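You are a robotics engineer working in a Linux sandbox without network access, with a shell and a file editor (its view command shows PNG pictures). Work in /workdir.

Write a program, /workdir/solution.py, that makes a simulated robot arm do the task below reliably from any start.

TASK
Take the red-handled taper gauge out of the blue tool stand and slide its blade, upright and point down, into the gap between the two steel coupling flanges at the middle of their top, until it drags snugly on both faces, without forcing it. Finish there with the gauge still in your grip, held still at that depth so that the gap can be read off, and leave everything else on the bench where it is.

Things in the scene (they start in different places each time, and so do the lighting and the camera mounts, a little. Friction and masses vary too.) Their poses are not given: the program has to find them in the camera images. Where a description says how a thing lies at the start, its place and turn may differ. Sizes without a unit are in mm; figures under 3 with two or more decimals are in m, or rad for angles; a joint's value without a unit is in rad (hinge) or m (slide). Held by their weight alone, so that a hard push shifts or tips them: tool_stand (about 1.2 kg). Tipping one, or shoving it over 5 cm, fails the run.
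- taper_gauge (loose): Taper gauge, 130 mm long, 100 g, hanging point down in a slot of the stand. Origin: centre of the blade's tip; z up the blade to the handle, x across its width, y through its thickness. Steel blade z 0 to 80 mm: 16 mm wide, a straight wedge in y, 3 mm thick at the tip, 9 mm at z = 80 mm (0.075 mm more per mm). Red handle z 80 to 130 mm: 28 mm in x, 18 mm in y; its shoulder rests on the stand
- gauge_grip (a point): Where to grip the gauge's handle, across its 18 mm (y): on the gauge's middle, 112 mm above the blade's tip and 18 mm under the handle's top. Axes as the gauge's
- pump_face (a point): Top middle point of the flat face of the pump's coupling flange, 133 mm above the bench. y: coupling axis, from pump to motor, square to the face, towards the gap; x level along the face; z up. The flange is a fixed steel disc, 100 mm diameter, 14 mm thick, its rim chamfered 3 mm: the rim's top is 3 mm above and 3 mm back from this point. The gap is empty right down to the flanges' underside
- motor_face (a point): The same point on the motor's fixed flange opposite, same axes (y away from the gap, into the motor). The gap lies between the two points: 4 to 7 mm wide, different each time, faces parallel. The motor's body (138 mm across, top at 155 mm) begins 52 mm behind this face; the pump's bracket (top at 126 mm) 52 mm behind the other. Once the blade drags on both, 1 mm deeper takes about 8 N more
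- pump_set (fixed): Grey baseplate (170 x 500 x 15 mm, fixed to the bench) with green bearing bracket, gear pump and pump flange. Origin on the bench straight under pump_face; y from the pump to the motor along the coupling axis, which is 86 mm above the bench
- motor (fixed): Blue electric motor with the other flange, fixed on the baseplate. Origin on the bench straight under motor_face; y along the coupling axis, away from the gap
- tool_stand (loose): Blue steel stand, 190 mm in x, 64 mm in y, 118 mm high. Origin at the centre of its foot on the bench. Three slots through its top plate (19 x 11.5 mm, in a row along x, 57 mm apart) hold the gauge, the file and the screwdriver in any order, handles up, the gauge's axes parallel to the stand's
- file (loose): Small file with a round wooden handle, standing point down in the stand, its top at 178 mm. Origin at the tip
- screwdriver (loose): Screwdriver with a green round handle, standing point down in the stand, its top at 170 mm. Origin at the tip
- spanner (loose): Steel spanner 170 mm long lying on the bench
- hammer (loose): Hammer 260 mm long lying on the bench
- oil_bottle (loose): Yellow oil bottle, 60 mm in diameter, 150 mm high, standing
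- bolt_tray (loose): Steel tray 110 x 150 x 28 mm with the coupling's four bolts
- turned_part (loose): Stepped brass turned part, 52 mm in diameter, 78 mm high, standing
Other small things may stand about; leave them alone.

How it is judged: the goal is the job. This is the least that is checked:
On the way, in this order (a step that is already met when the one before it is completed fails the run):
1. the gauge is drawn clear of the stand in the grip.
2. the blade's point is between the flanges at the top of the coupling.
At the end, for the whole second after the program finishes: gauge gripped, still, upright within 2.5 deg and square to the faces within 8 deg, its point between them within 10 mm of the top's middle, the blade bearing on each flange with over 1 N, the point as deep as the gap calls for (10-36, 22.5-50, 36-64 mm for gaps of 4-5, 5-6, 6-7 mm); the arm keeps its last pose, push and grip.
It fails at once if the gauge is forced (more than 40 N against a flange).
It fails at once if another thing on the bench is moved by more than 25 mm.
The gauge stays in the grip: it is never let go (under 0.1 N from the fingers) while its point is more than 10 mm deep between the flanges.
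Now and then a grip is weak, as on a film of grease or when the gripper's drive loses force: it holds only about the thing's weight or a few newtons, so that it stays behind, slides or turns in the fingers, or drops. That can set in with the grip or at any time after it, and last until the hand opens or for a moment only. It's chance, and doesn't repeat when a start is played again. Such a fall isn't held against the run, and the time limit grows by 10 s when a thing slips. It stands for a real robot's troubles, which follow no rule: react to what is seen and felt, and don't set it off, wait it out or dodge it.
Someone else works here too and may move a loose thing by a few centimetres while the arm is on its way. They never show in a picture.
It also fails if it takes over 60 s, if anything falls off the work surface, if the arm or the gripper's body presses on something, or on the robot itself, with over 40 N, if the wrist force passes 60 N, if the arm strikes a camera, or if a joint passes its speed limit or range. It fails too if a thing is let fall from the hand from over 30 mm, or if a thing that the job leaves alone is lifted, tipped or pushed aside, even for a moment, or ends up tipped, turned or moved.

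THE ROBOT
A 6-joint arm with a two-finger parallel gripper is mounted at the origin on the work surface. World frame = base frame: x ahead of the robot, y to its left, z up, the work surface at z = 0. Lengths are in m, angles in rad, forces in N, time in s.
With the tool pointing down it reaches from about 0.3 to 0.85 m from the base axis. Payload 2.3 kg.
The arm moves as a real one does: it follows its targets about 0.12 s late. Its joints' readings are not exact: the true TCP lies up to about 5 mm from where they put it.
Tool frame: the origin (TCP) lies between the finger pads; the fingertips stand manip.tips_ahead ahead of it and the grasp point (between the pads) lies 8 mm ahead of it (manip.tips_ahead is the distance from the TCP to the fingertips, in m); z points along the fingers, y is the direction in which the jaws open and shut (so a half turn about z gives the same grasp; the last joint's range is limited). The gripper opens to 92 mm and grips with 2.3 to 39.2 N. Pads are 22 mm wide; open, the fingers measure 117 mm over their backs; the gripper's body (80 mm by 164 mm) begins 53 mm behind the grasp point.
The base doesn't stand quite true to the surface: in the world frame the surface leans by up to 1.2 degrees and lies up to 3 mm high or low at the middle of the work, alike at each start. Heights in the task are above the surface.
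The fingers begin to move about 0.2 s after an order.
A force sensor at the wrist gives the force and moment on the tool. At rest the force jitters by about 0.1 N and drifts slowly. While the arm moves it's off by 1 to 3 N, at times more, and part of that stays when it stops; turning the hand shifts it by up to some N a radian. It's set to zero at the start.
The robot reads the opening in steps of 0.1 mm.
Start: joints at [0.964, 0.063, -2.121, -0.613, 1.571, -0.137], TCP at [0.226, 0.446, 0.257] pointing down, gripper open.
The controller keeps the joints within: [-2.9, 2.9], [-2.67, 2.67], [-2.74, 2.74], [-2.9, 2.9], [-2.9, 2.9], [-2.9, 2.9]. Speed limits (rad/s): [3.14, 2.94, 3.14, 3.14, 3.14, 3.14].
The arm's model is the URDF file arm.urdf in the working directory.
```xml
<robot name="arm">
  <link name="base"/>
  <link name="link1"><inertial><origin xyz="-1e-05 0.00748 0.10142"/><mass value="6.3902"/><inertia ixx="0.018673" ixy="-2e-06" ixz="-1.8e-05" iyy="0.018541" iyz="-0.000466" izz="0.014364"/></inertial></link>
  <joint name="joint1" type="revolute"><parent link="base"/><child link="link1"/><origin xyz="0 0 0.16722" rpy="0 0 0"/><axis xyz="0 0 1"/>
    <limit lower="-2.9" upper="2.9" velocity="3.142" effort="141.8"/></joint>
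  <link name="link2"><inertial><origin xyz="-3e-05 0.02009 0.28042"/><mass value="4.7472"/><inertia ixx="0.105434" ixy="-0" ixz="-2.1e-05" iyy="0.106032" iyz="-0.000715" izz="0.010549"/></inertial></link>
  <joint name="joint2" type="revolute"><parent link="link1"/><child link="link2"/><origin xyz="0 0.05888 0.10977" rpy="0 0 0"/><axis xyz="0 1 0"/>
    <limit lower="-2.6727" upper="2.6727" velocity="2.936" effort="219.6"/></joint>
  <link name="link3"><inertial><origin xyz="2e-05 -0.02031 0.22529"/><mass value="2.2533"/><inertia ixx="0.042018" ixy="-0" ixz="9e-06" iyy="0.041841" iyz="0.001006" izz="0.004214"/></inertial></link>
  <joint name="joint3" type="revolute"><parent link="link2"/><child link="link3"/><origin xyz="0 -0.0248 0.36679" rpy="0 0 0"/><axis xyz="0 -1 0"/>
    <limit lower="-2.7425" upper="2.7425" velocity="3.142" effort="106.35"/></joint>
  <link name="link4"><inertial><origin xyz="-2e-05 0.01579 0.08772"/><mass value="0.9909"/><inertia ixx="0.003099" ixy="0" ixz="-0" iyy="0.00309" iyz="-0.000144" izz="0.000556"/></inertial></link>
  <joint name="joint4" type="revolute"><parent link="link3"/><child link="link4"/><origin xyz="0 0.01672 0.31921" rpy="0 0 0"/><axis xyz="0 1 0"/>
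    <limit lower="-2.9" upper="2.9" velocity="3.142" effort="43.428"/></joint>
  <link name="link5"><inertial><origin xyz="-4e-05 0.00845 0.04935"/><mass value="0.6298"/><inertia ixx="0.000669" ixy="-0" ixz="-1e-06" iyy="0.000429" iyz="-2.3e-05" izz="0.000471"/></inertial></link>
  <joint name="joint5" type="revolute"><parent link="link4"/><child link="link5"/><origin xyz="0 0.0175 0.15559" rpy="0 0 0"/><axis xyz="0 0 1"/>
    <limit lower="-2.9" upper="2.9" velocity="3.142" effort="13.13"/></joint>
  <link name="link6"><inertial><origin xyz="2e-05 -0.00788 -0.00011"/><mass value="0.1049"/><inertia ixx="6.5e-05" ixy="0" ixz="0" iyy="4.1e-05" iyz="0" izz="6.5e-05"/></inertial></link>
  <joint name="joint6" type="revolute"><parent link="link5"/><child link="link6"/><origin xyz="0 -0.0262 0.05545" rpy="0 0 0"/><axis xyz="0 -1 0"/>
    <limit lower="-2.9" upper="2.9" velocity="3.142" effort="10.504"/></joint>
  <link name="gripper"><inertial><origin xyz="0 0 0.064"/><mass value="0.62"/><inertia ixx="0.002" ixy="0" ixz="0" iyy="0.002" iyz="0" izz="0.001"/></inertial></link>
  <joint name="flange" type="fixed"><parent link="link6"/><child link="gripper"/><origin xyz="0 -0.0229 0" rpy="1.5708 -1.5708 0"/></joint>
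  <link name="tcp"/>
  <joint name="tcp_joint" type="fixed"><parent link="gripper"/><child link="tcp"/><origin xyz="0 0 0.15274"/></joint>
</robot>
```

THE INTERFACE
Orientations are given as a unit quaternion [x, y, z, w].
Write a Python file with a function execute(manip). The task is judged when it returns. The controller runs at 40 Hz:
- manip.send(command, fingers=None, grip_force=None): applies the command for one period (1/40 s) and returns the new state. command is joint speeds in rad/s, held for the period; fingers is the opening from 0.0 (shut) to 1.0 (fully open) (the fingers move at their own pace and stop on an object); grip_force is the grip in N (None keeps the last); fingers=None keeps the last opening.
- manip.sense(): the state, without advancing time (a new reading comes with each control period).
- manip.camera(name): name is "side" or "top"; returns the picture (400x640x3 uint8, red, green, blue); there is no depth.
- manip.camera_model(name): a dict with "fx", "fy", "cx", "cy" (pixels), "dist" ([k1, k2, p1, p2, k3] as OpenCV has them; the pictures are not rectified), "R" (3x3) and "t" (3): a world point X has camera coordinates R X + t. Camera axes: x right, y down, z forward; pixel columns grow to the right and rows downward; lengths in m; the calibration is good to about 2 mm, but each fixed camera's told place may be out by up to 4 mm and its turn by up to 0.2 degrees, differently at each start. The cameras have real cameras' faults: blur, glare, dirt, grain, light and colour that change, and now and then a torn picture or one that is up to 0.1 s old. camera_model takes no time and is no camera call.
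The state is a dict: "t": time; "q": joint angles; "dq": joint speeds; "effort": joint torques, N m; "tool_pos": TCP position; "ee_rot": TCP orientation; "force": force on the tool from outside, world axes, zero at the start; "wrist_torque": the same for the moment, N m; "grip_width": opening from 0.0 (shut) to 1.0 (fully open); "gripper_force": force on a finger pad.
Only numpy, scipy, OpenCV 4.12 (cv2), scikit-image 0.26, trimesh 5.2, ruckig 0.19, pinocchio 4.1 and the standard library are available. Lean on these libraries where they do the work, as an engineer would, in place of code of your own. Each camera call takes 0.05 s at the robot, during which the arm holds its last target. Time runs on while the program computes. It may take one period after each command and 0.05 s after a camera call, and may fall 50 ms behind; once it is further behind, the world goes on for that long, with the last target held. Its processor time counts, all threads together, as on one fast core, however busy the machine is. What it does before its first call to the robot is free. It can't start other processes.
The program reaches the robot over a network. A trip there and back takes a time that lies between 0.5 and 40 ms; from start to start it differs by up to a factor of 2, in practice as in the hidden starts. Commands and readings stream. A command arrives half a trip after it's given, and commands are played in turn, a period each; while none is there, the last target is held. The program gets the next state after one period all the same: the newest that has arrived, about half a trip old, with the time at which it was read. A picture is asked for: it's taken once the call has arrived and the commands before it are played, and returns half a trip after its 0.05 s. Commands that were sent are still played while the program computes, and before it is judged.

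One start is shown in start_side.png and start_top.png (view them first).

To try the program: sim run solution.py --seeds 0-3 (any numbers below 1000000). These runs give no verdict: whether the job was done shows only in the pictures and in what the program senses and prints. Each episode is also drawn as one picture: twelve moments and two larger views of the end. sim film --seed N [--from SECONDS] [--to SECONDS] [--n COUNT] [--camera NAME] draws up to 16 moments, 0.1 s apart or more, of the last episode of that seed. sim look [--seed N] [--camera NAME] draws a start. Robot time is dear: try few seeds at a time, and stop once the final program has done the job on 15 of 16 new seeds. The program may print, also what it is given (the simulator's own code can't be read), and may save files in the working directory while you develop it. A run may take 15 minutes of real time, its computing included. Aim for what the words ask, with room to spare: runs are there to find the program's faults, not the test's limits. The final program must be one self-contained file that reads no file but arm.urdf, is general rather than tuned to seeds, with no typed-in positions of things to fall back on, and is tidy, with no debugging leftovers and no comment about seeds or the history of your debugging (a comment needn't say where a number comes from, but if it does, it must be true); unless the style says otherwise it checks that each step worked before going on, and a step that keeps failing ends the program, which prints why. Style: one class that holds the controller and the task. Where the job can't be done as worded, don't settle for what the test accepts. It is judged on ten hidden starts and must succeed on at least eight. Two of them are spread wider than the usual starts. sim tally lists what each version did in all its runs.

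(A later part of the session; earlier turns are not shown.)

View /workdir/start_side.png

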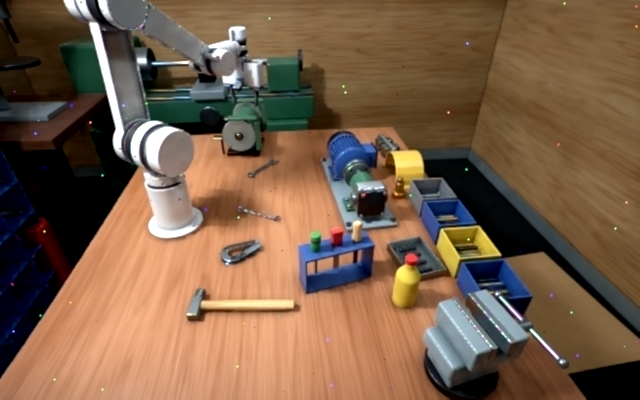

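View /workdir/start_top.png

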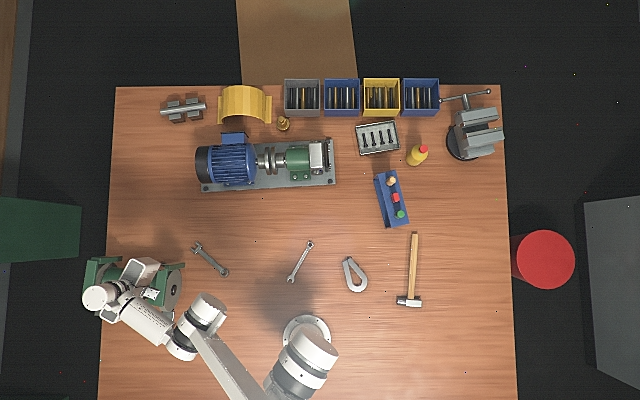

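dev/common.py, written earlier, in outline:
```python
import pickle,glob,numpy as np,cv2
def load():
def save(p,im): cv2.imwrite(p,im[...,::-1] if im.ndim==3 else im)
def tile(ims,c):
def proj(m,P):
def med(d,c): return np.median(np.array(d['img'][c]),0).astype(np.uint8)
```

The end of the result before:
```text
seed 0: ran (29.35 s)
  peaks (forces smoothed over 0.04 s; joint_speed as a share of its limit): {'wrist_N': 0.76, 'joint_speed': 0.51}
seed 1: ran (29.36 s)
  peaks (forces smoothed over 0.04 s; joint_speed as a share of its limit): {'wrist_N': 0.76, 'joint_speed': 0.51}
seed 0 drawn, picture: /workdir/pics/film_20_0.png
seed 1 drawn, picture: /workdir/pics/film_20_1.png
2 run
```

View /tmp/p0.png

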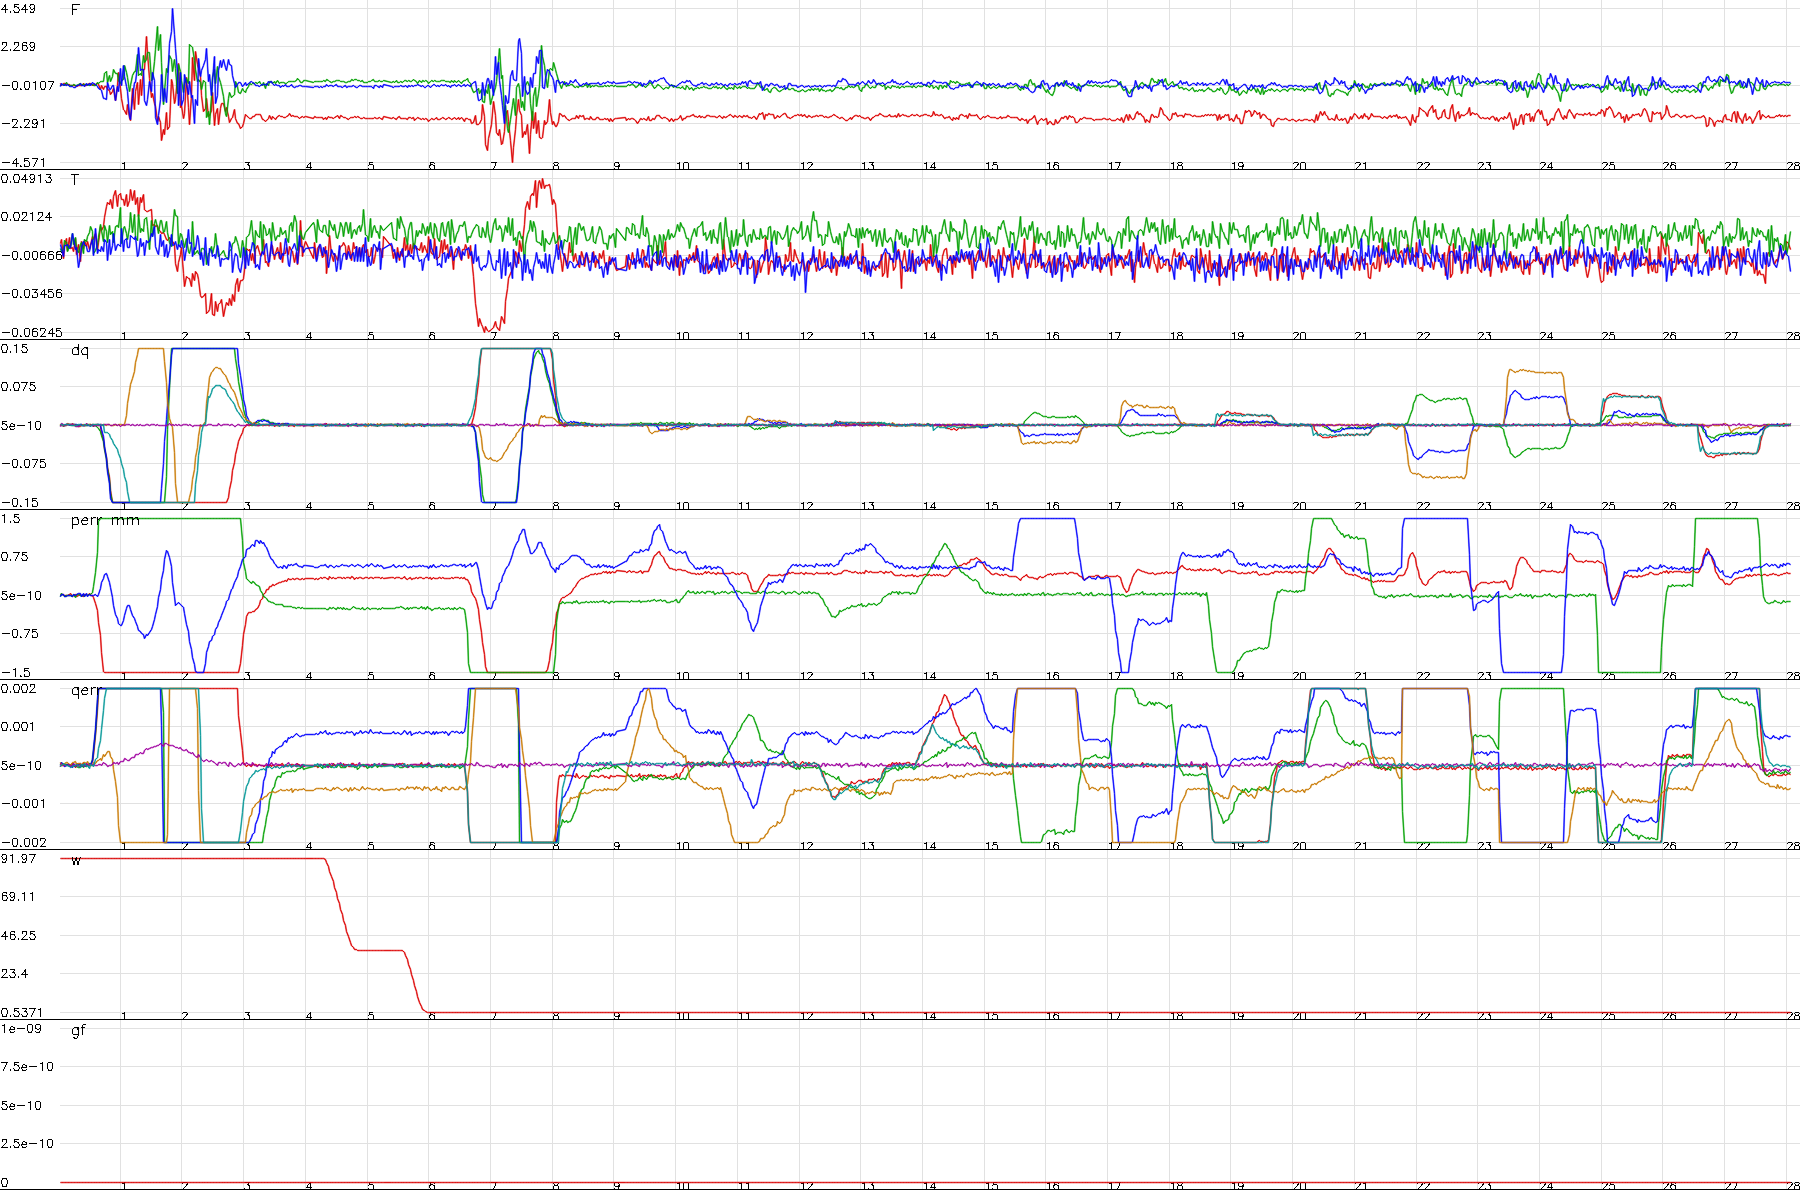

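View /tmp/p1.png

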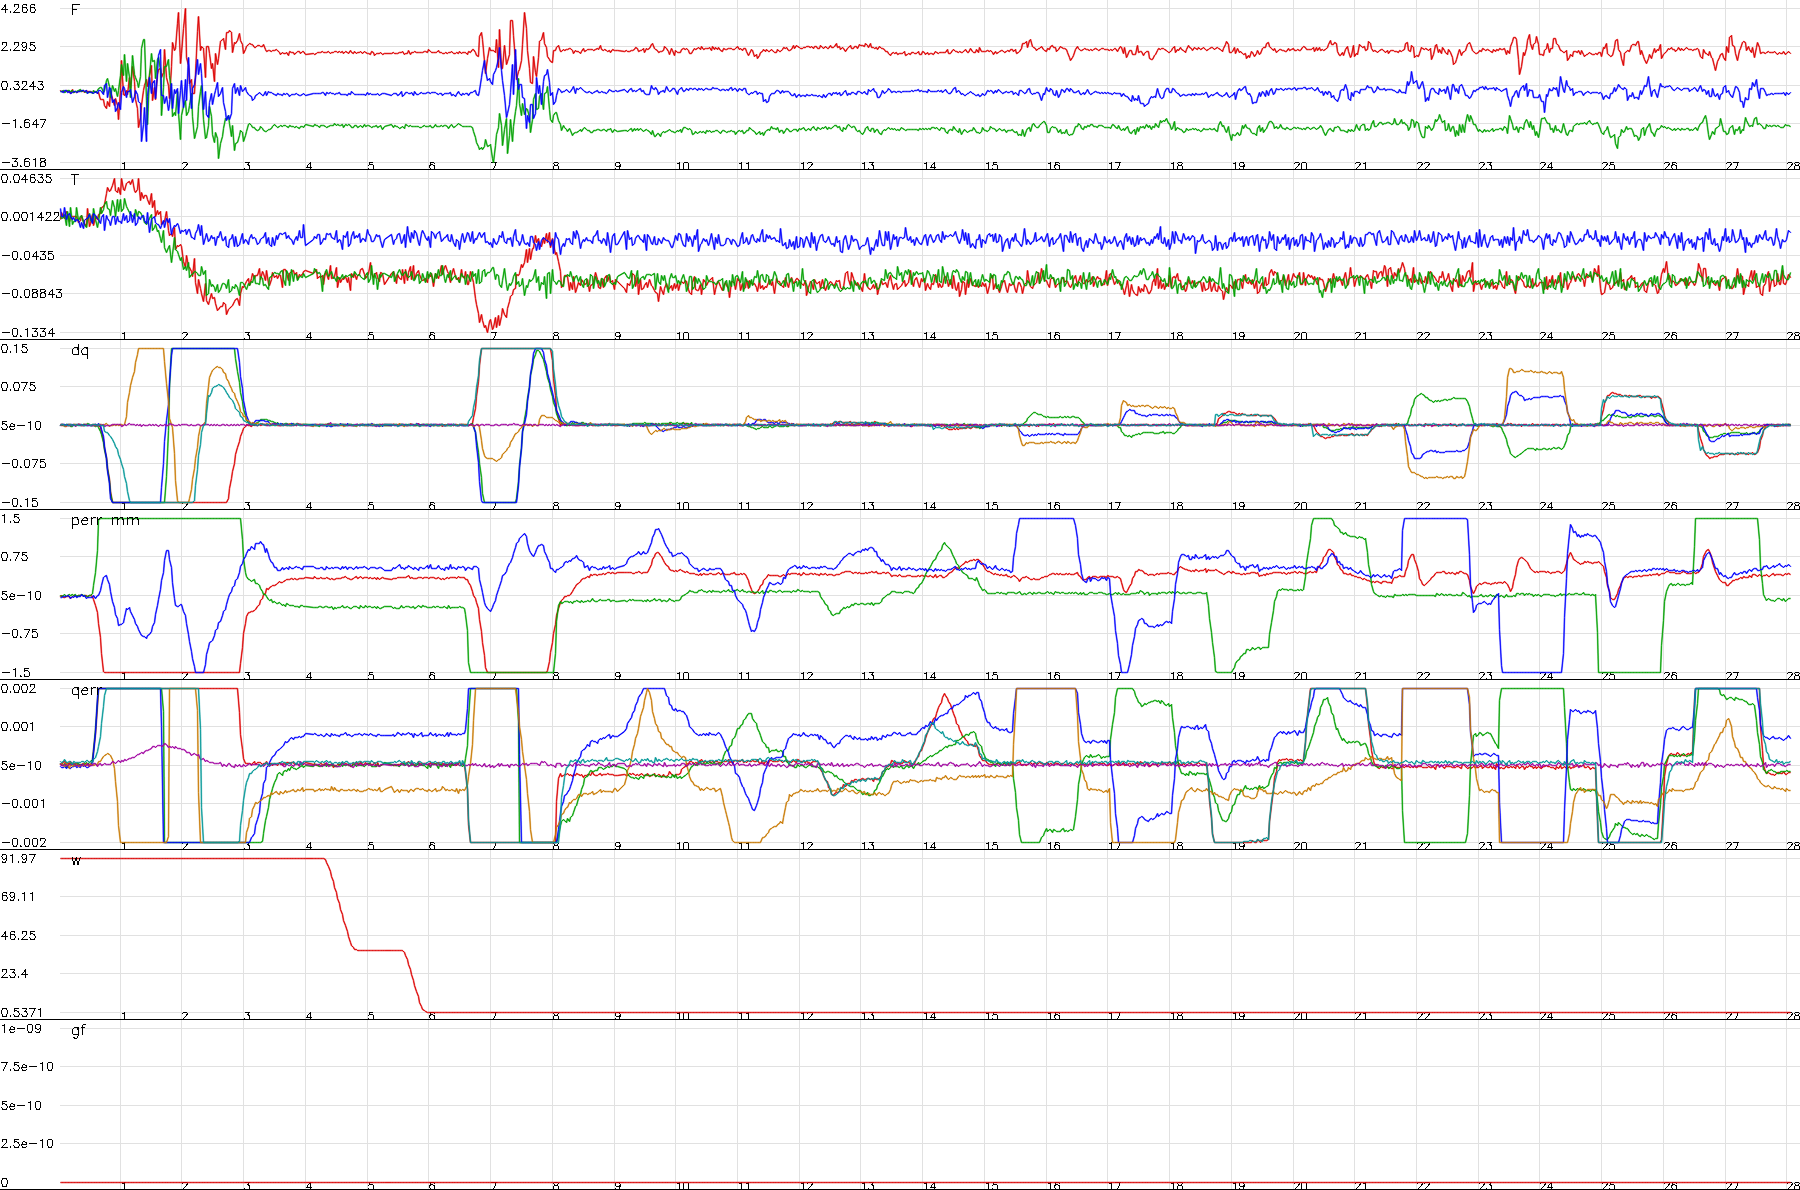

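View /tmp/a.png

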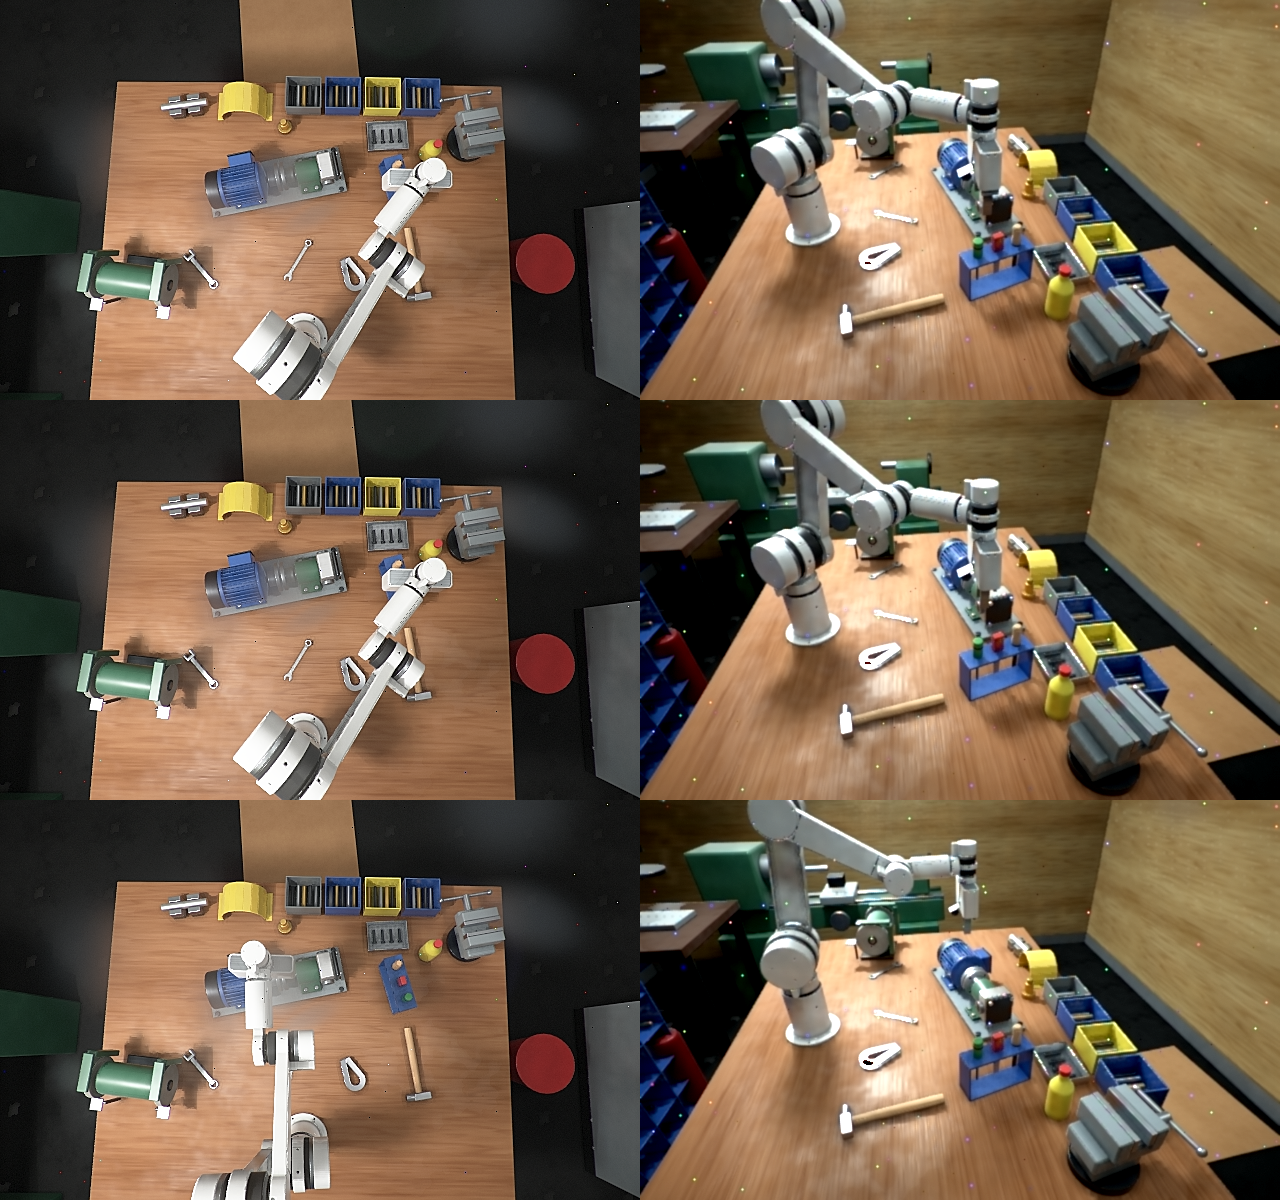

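```bash
cd /workdir; cat > solution.py <<'E'
"""Take the taper gauge from its stand and slide it snugly into the coupling gap."""
import itertools
from types import SimpleNamespace

import cv2
import numpy as np
import pinocchio as pin
from scipy.ndimage import gaussian_filter1d, map_coordinates
from scipy.optimize import least_squares

MM, DEG, DT = 1e-3, np.pi / 180, 1 / 40
OPENING = 92 * MM
SLOTS = (-57, 0, 57)


# ---------------------------------------------------------------- geometry

def frame(x=0.0, y=0.0, z=0.0, rx=0.0, ry=0.0, rz=0.0):
    """4x4 pose from a translation and a rotation vector."""
    pose = np.eye(4)
    pose[:3, :3] = pin.exp3(np.array([rx, ry, rz], float))
    pose[:3, 3] = x, y, z
    return pose


def apply(pose, points):
    return points @ pose[:3, :3].T + pose[:3, 3]


def offset(base, pose):
    """Translation and rotation vector of a pose in the axes of another."""
    relative = np.linalg.inv(base) @ pose
    return np.r_[relative[:3, 3], pin.log3(relative[:3, :3])]


def grid(xs, ys, zs):
    """All combinations of coordinates given in mm, as points in m."""
    return np.array(list(itertools.product(xs, ys, zs)), float) * MM


def drum(radius, ys):
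    """Cylinder about the coupling axis."""
    turn = np.linspace(0, 2 * np.pi, 24, endpoint=False)
    return np.vstack([grid([radius * np.cos(a)], ys, [86 + radius * np.sin(a)]) for a in turn])


# A model is a list of convex parts (corners, colour). A part hides those before
# it, and one without a colour only hides.
PUMP_SET = [(grid([-85, 85], [-225, 275], [0, 15]), "cool"),
            (drum(69, [75, 250]), "cool"),
            (grid([55, 115], [90, 170], [45, 130]), None),
            (drum(74, [55, 80]), None),
            (drum(52, [-14, 20]), None),
            (grid([-60, 60], [-205, -52], [15, 130]), None)]


def stand_model(slot):
    plates = [grid([-95, 95], [-32, 32], [0, 8]), grid([-95, -89], [-32, 32], [0, 118]),
              grid([89, 95], [-32, 32], [0, 118]), grid([-95, 95], [-32, 32], [112, 118])]
    tools = [grid([x - 12, x + 12], [-12, 12], [118, 178]) for x in SLOTS if x != slot]
    handle = grid([slot - 14, slot + 14], [-9, 9], [118, 168])
    return [(p, "cool") for p in plates] + [(t, None) for t in tools] + [(handle, "red")]


# ------------------------------------------------------------------ vision

def make_camera(model):
    pose = np.eye(4)
    pose[:3, :3], pose[:3, 3] = model["R"], model["t"]
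    matrix = np.array([[model["fx"], 0, model["cx"]], [0, model["fy"], model["cy"]], [0, 0, 1]])
    return SimpleNamespace(matrix=matrix, dist=np.array(model["dist"], float), view=pose)


def corrected(camera, error):
    return SimpleNamespace(matrix=camera.matrix, dist=camera.dist, view=frame(*error) @ camera.view)


def project(camera, points):
    local = apply(camera.view, points)
    x, y = local[..., 0] / local[..., 2], local[..., 1] / local[..., 2]
    k1, k2, p1, p2, k3 = camera.dist
    r = x * x + y * y
    radial = 1 + r * (k1 + r * (k2 + r * k3))
    bent = np.stack([x * radial + 2 * p1 * x * y + p2 * (r + 2 * x * x),
                     y * radial + 2 * p2 * x * y + p1 * (r + 2 * y * y)], -1)
    return bent * np.diag(camera.matrix)[:2] + camera.matrix[:2, 2]


def back_project(camera, pixels, height):
    rays = cv2.undistortPoints(pixels.reshape(-1, 1, 2).astype(float), camera.matrix, camera.dist)[:, 0]
    world = np.linalg.inv(camera.view)
    rays = np.c_[rays, np.ones(len(rays))] @ world[:3, :3].T
    return world[:3, 3] + rays * ((height - world[2, 3]) / rays[:, 2:])


def colour_maps(frames):
    """Colour-opponent maps of a stack of frames, evened for flicker."""
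    stack = np.array(frames, np.float32)
    level = stack.mean(axis=(1, 2, 3), keepdims=True)
    rgb = np.sort(stack * (np.median(level) / level), axis=0)[1:-1].mean(0)
    r, g, b = np.moveaxis(rgb, -1, 0)
    return {"rgb": rgb, "light": rgb.mean(-1), "cool": b - r, "blue": b - np.maximum(r, g),
            "green": g - np.maximum(r, b), "red": r - g - np.abs(g - b)}


def tint(picture, colour):
    """A colour map made independent of brightness."""
    return picture[colour] / (picture["light"] + 25)


def sample(image, pixels):
    return map_coordinates(image, [pixels[..., 1], pixels[..., 0]], order=1, mode="nearest")


def spots(camera, picture, colour, blur, height):
    """World points, within the arm's reach, of the strongest blobs of a colour."""
    smooth = cv2.GaussianBlur(tint(picture, colour), (0, 0), blur)
    rows, cols = np.nonzero((smooth == cv2.dilate(smooth, np.ones((9, 9)))) & (smooth > 0))
    order = np.argsort(-smooth[rows, cols])
    points = back_project(camera, np.c_[cols, rows][order], height)
    reach = np.hypot(points[:, 0], points[:, 1])
    return points[(reach > 0.25) & (reach < 0.9)][:30]


def search(camera, picture, candidates, anchor, score):
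    """Best (score, [x, y, yaw]) of a model with its anchor point on a candidate."""
    yaws = np.arange(-180, 180, 3) * DEG
    turns = np.array([frame(rz=yaw)[:3, :3] for yaw in yaws])
    origins = candidates[:, None] - turns @ anchor

    def seen(colour, points):
        world = origins[:, :, None] + np.einsum("aij,pj->api", turns, points)
        return sample(tint(picture, colour), project(camera, world))

    scores = score(seen)
    i, j = np.unravel_index(scores.argmax(), scores.shape)
    return scores[i, j], np.r_[origins[i, j, :2], yaws[j]]


def search_pump(camera, picture):
    """The green bracket, in line with the blue motor on a grey plate."""
    def score(seen):
        along = np.arange(-190, 50, 46)
        bracket = seen("green", grid([-20, 0, 20], [-110, -88, -66], [120])).mean(-1)
        motor = seen("blue", grid([-45, -20, 0, 20, 45], [75, 100, 130, 160, 190], [140])).mean(-1)
        plate = (seen("cool", grid([-70, 70], along, [15])) - seen("cool", grid([-110, 110], along, [0]))).mean(-1)
        return bracket.clip(0) * motor.clip(0) * plate.clip(0)

    anchor = np.array([0, -88, 120]) * MM
    return search(camera, picture, spots(camera, picture, "green", 4, anchor[2]), anchor, score)


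def search_stand(camera, picture):
    """The red handle in a slot of a blue plate. Returns (score, place, slot)."""
    def score(seen, slot):
        along = np.linspace(-85, 85, 7)
        around = np.r_[grid(along, [-60, 60], [118]), grid([-125, 125], [-20, 0, 20], [118])]
        plate = seen("blue", grid(along, [-23, 23], [118])).mean(-1) - seen("blue", around).mean(-1)
        gauge = seen("red", grid([slot], [0], [160]))[..., 0]
        driver = seen("green", grid([x for x in SLOTS if x != slot], [0], [160])).max(-1)
        return plate.clip(0) * gauge.clip(0) * (driver.clip(0) + 0.1)

    handles = spots(camera, picture, "red", 1.5, 160 * MM)
    found = [(*search(camera, picture, handles, np.array([slot, 0, 160]) * MM, lambda seen: score(seen, slot)), slot)
             for slot in SLOTS[1:]]
    best, place, slot = max(found, key=lambda f: f[0])
    if abs(place[2]) > np.pi / 2:
        place[2], slot = place[2] - np.copysign(np.pi, place[2]), -slot
    return best, place, slot


def outward(polygon):
    sides = np.roll(polygon, -1, 0) - polygon
    lengths = np.linalg.norm(sides, axis=1) + 1e-9
    return np.c_[sides[:, 1], -sides[:, 0]] / lengths[:, None], lengths


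def outline(camera, model, pose):
    """Per coloured part: its visible outline as model points, pixels and outward normals."""
    hulls = []
    for corners, colour in model:
        pixels = project(camera, apply(pose, corners))
        order = cv2.convexHull(pixels.astype(np.float32), returnPoints=False)[:, 0]
        hulls.append((corners[order], pixels[order], *outward(pixels[order]), colour))
    for k, (corners, hull, normals, lengths, colour) in enumerate(hulls):
        if colour is None:
            continue
        ends = np.r_[0, np.cumsum(lengths)]
        along = np.arange(0.5, ends[-1], 1.5)
        side = np.searchsorted(ends, along) - 1
        share = ((along - ends[side]) / lengths[side])[:, None]
        points, pixels = (v[side] * (1 - share) + np.roll(v, -1, 0)[side] * share for v in (corners, hull))
        beyond = pixels + normals[side]
        visible = np.ones(len(side), bool)
        for j, (_, other, other_normals, _, other_colour) in enumerate(hulls):
            if j > k or (j < k and other_colour == colour):
                visible &= ((beyond[:, None] - other) * other_normals).sum(-1).max(1) > 0.5
        if visible.any():
            yield points[visible], pixels[visible], normals[side][visible], colour


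def match_edges(camera, picture, model, pose, reach):
    """Nearest colour edge across each outline point: (points, pixels, normals, weights)."""
    steps = np.arange(-reach - 1, reach + 1.01, 0.25)
    matches = []
    for points, pixels, normals, colour in outline(camera, model, pose):
        profile = sample(picture[colour], pixels[:, None] + steps[:, None] * normals[:, None])
        drop = -4 * gaussian_filter1d(profile, 3, axis=1, order=1, mode="nearest")
        best = drop[:, 4:-4].argmax(1) + 4
        before, peak, after = (drop[np.arange(len(best)), best + i] for i in (-1, 0, 1))
        found = (peak >= before) & (peak >= after) & (peak > 2)
        shift = steps[best] + 0.125 * (before - after) / np.minimum(before - 2 * peak + after, -1e-6)
        weights = found * np.clip(peak / max(np.percentile(peak, 70), 2), 0, 1)
        matches.append((points, pixels + (shift * found)[:, None] * normals, normals, weights))
    return [np.concatenate(column) for column in zip(*matches)]


def fit(scene, spread, reaches):
    """Fit the parameters of scene(x), a list of (camera, picture, model, pose), to the colour edges.

    spread is the prior deviation of each parameter about zero. Returns the
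    parameters and, per entry of the scene, the share of its outline that fits.
    """
    def misses(x):
        return [((project(camera, apply(pose, points)) - pixels) * normals).sum(1)
                for (camera, _, _, pose), (points, pixels, normals, _) in zip(scene(x * spread), matches)]

    def residuals(x):
        miss, scale = np.concatenate(misses(x)), reach / 4
        return np.r_[weights * np.sign(miss) * scale * np.sqrt(np.log1p((miss / scale) ** 2)) / 0.8, x]

    spread = np.array(spread)
    x = np.zeros(len(spread))
    for reach in reaches:
        matches = [match_edges(*entry, reach) for entry in scene(x * spread)]
        weights = np.concatenate([match[3] for match in matches])
        x = least_squares(residuals, x, x_scale="jac", ftol=1e-3, max_nfev=8).x
    return x * spread, [np.mean((np.abs(miss) < 1) & (match[3] > 0.2)) for miss, match in zip(misses(x), matches)]


def on_bench(bench, place):
    return bench @ frame(place[0], place[1], rz=place[2])


def survey(cameras, pictures):
    """Fit the bench plane, the pump set, the stand and the cameras' mounting errors together."""
    pump_score, pump = search_pump(cameras[0], pictures[0])
    stand_score, stand, slot = search_stand(cameras[0], pictures[0])
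    models = PUMP_SET, stand_model(slot)
    middle = np.r_[(pump[:2] + stand[:2]) / 2, 0]

    def unpack(x):
        bench = frame(*middle[:2], *x[:3]) @ frame(*-middle)
        return (bench, [on_bench(bench, pump + x[3:6]), on_bench(bench, stand + x[6:9])],
                [corrected(camera, error) for camera, error in zip(cameras, x[9:].reshape(2, 6))])

    def scene(x):
        _, poses, views = unpack(x)
        return [(*view, *thing) for view in zip(views, pictures) for thing in zip(models, poses)]

    spread = [2 * MM, 0.7 * DEG, 0.7 * DEG] + [20 * MM, 20 * MM, 5 * DEG] * 2 + ([2.5 * MM] * 3 + [0.1 * DEG] * 3) * 2
    x, shares = fit(scene, spread, (8, 5, 3, 2, 1.5))
    bench, (pump_pose, stand_pose), views = unpack(x)
    return SimpleNamespace(bench=bench, pump=pump_pose, stand=stand_pose, slot=slot, top=views[0], side=views[1],
                           shares=shares, x=x, scores=(pump_score, stand_score))
E
cd dev; cat > t1.py <<'E'
import sys,time; sys.path.insert(0,'/workdir')
from common import *
import solution as S
np.set_printoptions(precision=2,suppress=True,linewidth=220)
def draw(cam,pic,things,c,half=(80,50),z=4):
    c=S.project(cam,c).astype(int); o=c-half; rgb=pic['rgb']
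    im=cv2.warpAffine(np.clip(rgb*100/rgb.mean(),0,255).astype(np.uint8),np.array([[z,0,-o[0]*z],[0,z,-o[1]*z]],float),(2*half[0]*z,2*half[1]*z),flags=cv2.INTER_CUBIC)
    for model,pose in things:
      for P,U,N,c in S.outline(cam,model,pose):
        for u in U: cv2.circle(im,tuple(np.round((u-o)*z).astype(int).tolist()),1,(255,255,0),-1)
    return im
if __name__=='__main__':
  X=[];A=[];B=[]
  for d in load():
    t=time.process_time()
    cams=[S.make_camera(d['model'][c]) for c in('top','side')];pics=[S.colour_maps(d['img'][c]) for c in('top','side')]
    w=S.survey(cams,pics);x=w.x*np.array([1e3,57.3,57.3]+[1e3,1e3,57.3]*2+([1e3]*3+[57.3]*3)*2);X.append(x)
    print('%.2f'%(time.process_time()-t),np.array(w.scores)*[10,1],np.array(w.shares),x)
    A.append(draw(w.top,pics[0],[(S.PUMP_SET,w.pump)],w.pump[:3,3]+[0,0,.07]));B.append(draw(w.side,pics[1],[(S.PUMP_SET,w.pump)],w.pump[:3,3]+[0,0,.07],(60,60)))
  print(np.mean(X,0),np.std(X,0),sep='\n');save('/tmp/a.png',tile(A[:9],3));save('/tmp/b.png',tile(B[:8],4))
E
OMP_NUM_THREADS=1 python t1.py
```

View /tmp/a.png

View /tmp/b.png

```text
0.30 [0.37 0.19] [0.97 0.96 0.77 0.93] [-3.2  -1.01 -0.63  4.94  9.44 -5.27  1.5  -6.5  -6.35  0.35  0.37  5.69 -0.01  0.01 -0.07 -0.23 -0.85  0.06  0.01  0.06  0.04]
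0.28 [0.22 0.33] [0.96 1.   0.67 0.93] [-2.55 -1.31 -0.43 -2.68 20.36 -2.99  0.74 -0.73 -1.75  2.67  0.34  2.01 -0.    0.06 -0.06 -0.35  0.02  3.51 -0.04  0.04  0.04]
0.25 [0.4  0.47] [0.97 0.99 0.76 0.87] [ 0.22 -1.57 -0.62 -5.21 10.25 -2.75  2.61 -2.33 -0.94  1.63  1.21 -0.69 -0.03  0.01  0.    1.   -0.86  1.72 -0.05  0.04 -0.01]
0.27 [0.51 0.34] [0.87 0.99 0.84 0.97] [-1.92 -0.97 -0.26 -1.62  5.1  -0.07  2.47 -2.13  1.6   0.69  0.58  2.35 -0.02  0.03  0.03  0.23  0.06  0.96 -0.02 -0.01 -0.03]
0.27 [0.25 0.4 ] [0.99 1.   0.79 0.96] [ -0.81  -1.15  -0.3  -11.61  12.22  -0.62   2.4   -0.9   -1.19   2.48   0.88   1.03  -0.02   0.08  -0.02   0.34  -1.34   2.36   0.02   0.02   0.01]
0.30 [0.19 0.33] [0.89 0.87 0.44 0.78] [-0.78 -0.82 -0.4  -7.95 13.76 -2.88 -0.59 -0.38  0.42  1.48  0.03  2.64  0.01  0.05  0.04 -0.58 -2.07  0.63  0.04 -0.06 -0.02]
0.26 [0.28 0.28] [0.99 0.92 0.87 0.91] [ 0.11 -1.86  0.1  -9.68  9.95 -0.83  2.28 -0.52 -7.04  2.95  0.17  0.63  0.01  0.06  0.01 -0.51 -2.32  2.15 -0.01 -0.02  0.  ]
0.26 [0.14 0.51] [0.98 0.97 0.7  0.98] [-0.34 -2.27 -0.16  6.88  9.79 10.24 -1.05 -4.59  2.03  1.07 -0.27  1.09  0.05 -0.02  0.   -0.52 -1.01  0.6  -0.07 -0.03  0.01]
0.31 [0.12 0.5 ] [0.84 0.93 0.82 0.94] [-0.05 -2.03 -0.2   4.51  7.64 18.8   0.62  0.7  -2.16  1.62  0.07 -3.03  0.01 -0.01 -0.12  0.2   1.64  3.17 -0.15  0.11  0.06]
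0.29 [0.19 0.23] [0.94 0.88 0.85 0.91] [-2.53 -1.03 -0.43 -9.77 17.86 -4.21  0.97  3.97 -3.75  3.06 -1.53  1.59  0.06  0.09 -0.05 -2.35  0.45  3.9  -0.04 -0.03  0.03]
0.26 [0.25 0.32] [0.97 0.99 0.83 0.95] [-1.39 -1.78 -0.16  0.31 12.77 -6.92  3.63 -1.55 -3.49  3.49  1.48  1.58 -0.03  0.06  0.08  0.94 -1.79  3.26 -0.04 -0.03 -0.03]
0.28 [0.04 0.07] [0.98 0.97 0.86 0.93] [-1.03 -1.67 -0.46  9.64  7.88 10.59  3.48 -0.18 -1.29  1.99  1.7   2.07 -0.04  0.04  0.09  1.41 -1.79  1.57 -0.01 -0.03 -0.04]
0.24 [0.42 0.28] [0.97 0.85 0.72 0.96] [-1.17 -1.9  -0.13 -7.22  8.09 -0.23 -1.84 -5.47  0.91  0.29  0.01  1.89  0.02 -0.04  0.04 -0.36 -0.18  0.18 -0.08 -0.05 -0.01]
0.25 [0.31 0.43] [0.98 0.86 0.58 0.89] [-0.38 -2.01 -0.35 -0.82  2.89 -3.94 -3.01 -0.66  1.58  1.16 -1.06 -0.86  0.06  0.01  0.01 -1.14  0.69  1.75 -0.1  -0.05  0.  ]
0.27 [0.24 0.17] [0.99 0.91 0.49 0.87] [ -2.21  -1.15  -0.57 -11.24   2.43  -1.61   1.83  -4.35  -6.52   1.71   0.22   1.59   0.01   0.02  -0.04  -0.34   0.63   2.36  -0.07   0.03   0.03]
0.27 [0.32 0.3 ] [0.96 0.96 0.73 0.84] [-0.98 -1.13 -0.17 -7.4   5.62 -0.97  2.92  1.32 -2.32  2.21  0.21  0.1  -0.02  0.06 -0.02 -0.12 -0.06  2.69 -0.03  0.02 -0.01]
0.26 [0.25 0.51] [0.93 0.82 0.66 0.96] [-1.75 -1.12 -0.41 18.3   6.75  3.56  3.51  1.06 -1.72  2.81  1.57  0.71 -0.05  0.08 -0.08  1.42 -0.27  3.58 -0.02  0.11  0.04]
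0.24 [0.32 0.43] [0.97 0.99 0.77 0.96] [-1.53 -1.95 -0.41 -1.42  2.71 -0.97  3.62 -2.43 -2.95  1.1   1.86  2.79 -0.04 -0.01 -0.03  1.43 -1.2   0.81 -0.04  0.07  0.03]
[-1.24 -1.49 -0.33 -1.78  9.2   0.5   1.45 -1.43 -1.94  1.82  0.44  1.29 -0.    0.03 -0.01  0.03 -0.57  1.96 -0.04  0.01  0.01]
[0.95 0.44 0.19 7.9  4.79 6.32 1.92 2.53 2.69 0.93 0.88 1.76 0.03 0.04 0.05 0.95 1.05 1.2  0.04 0.05 0.03]
```

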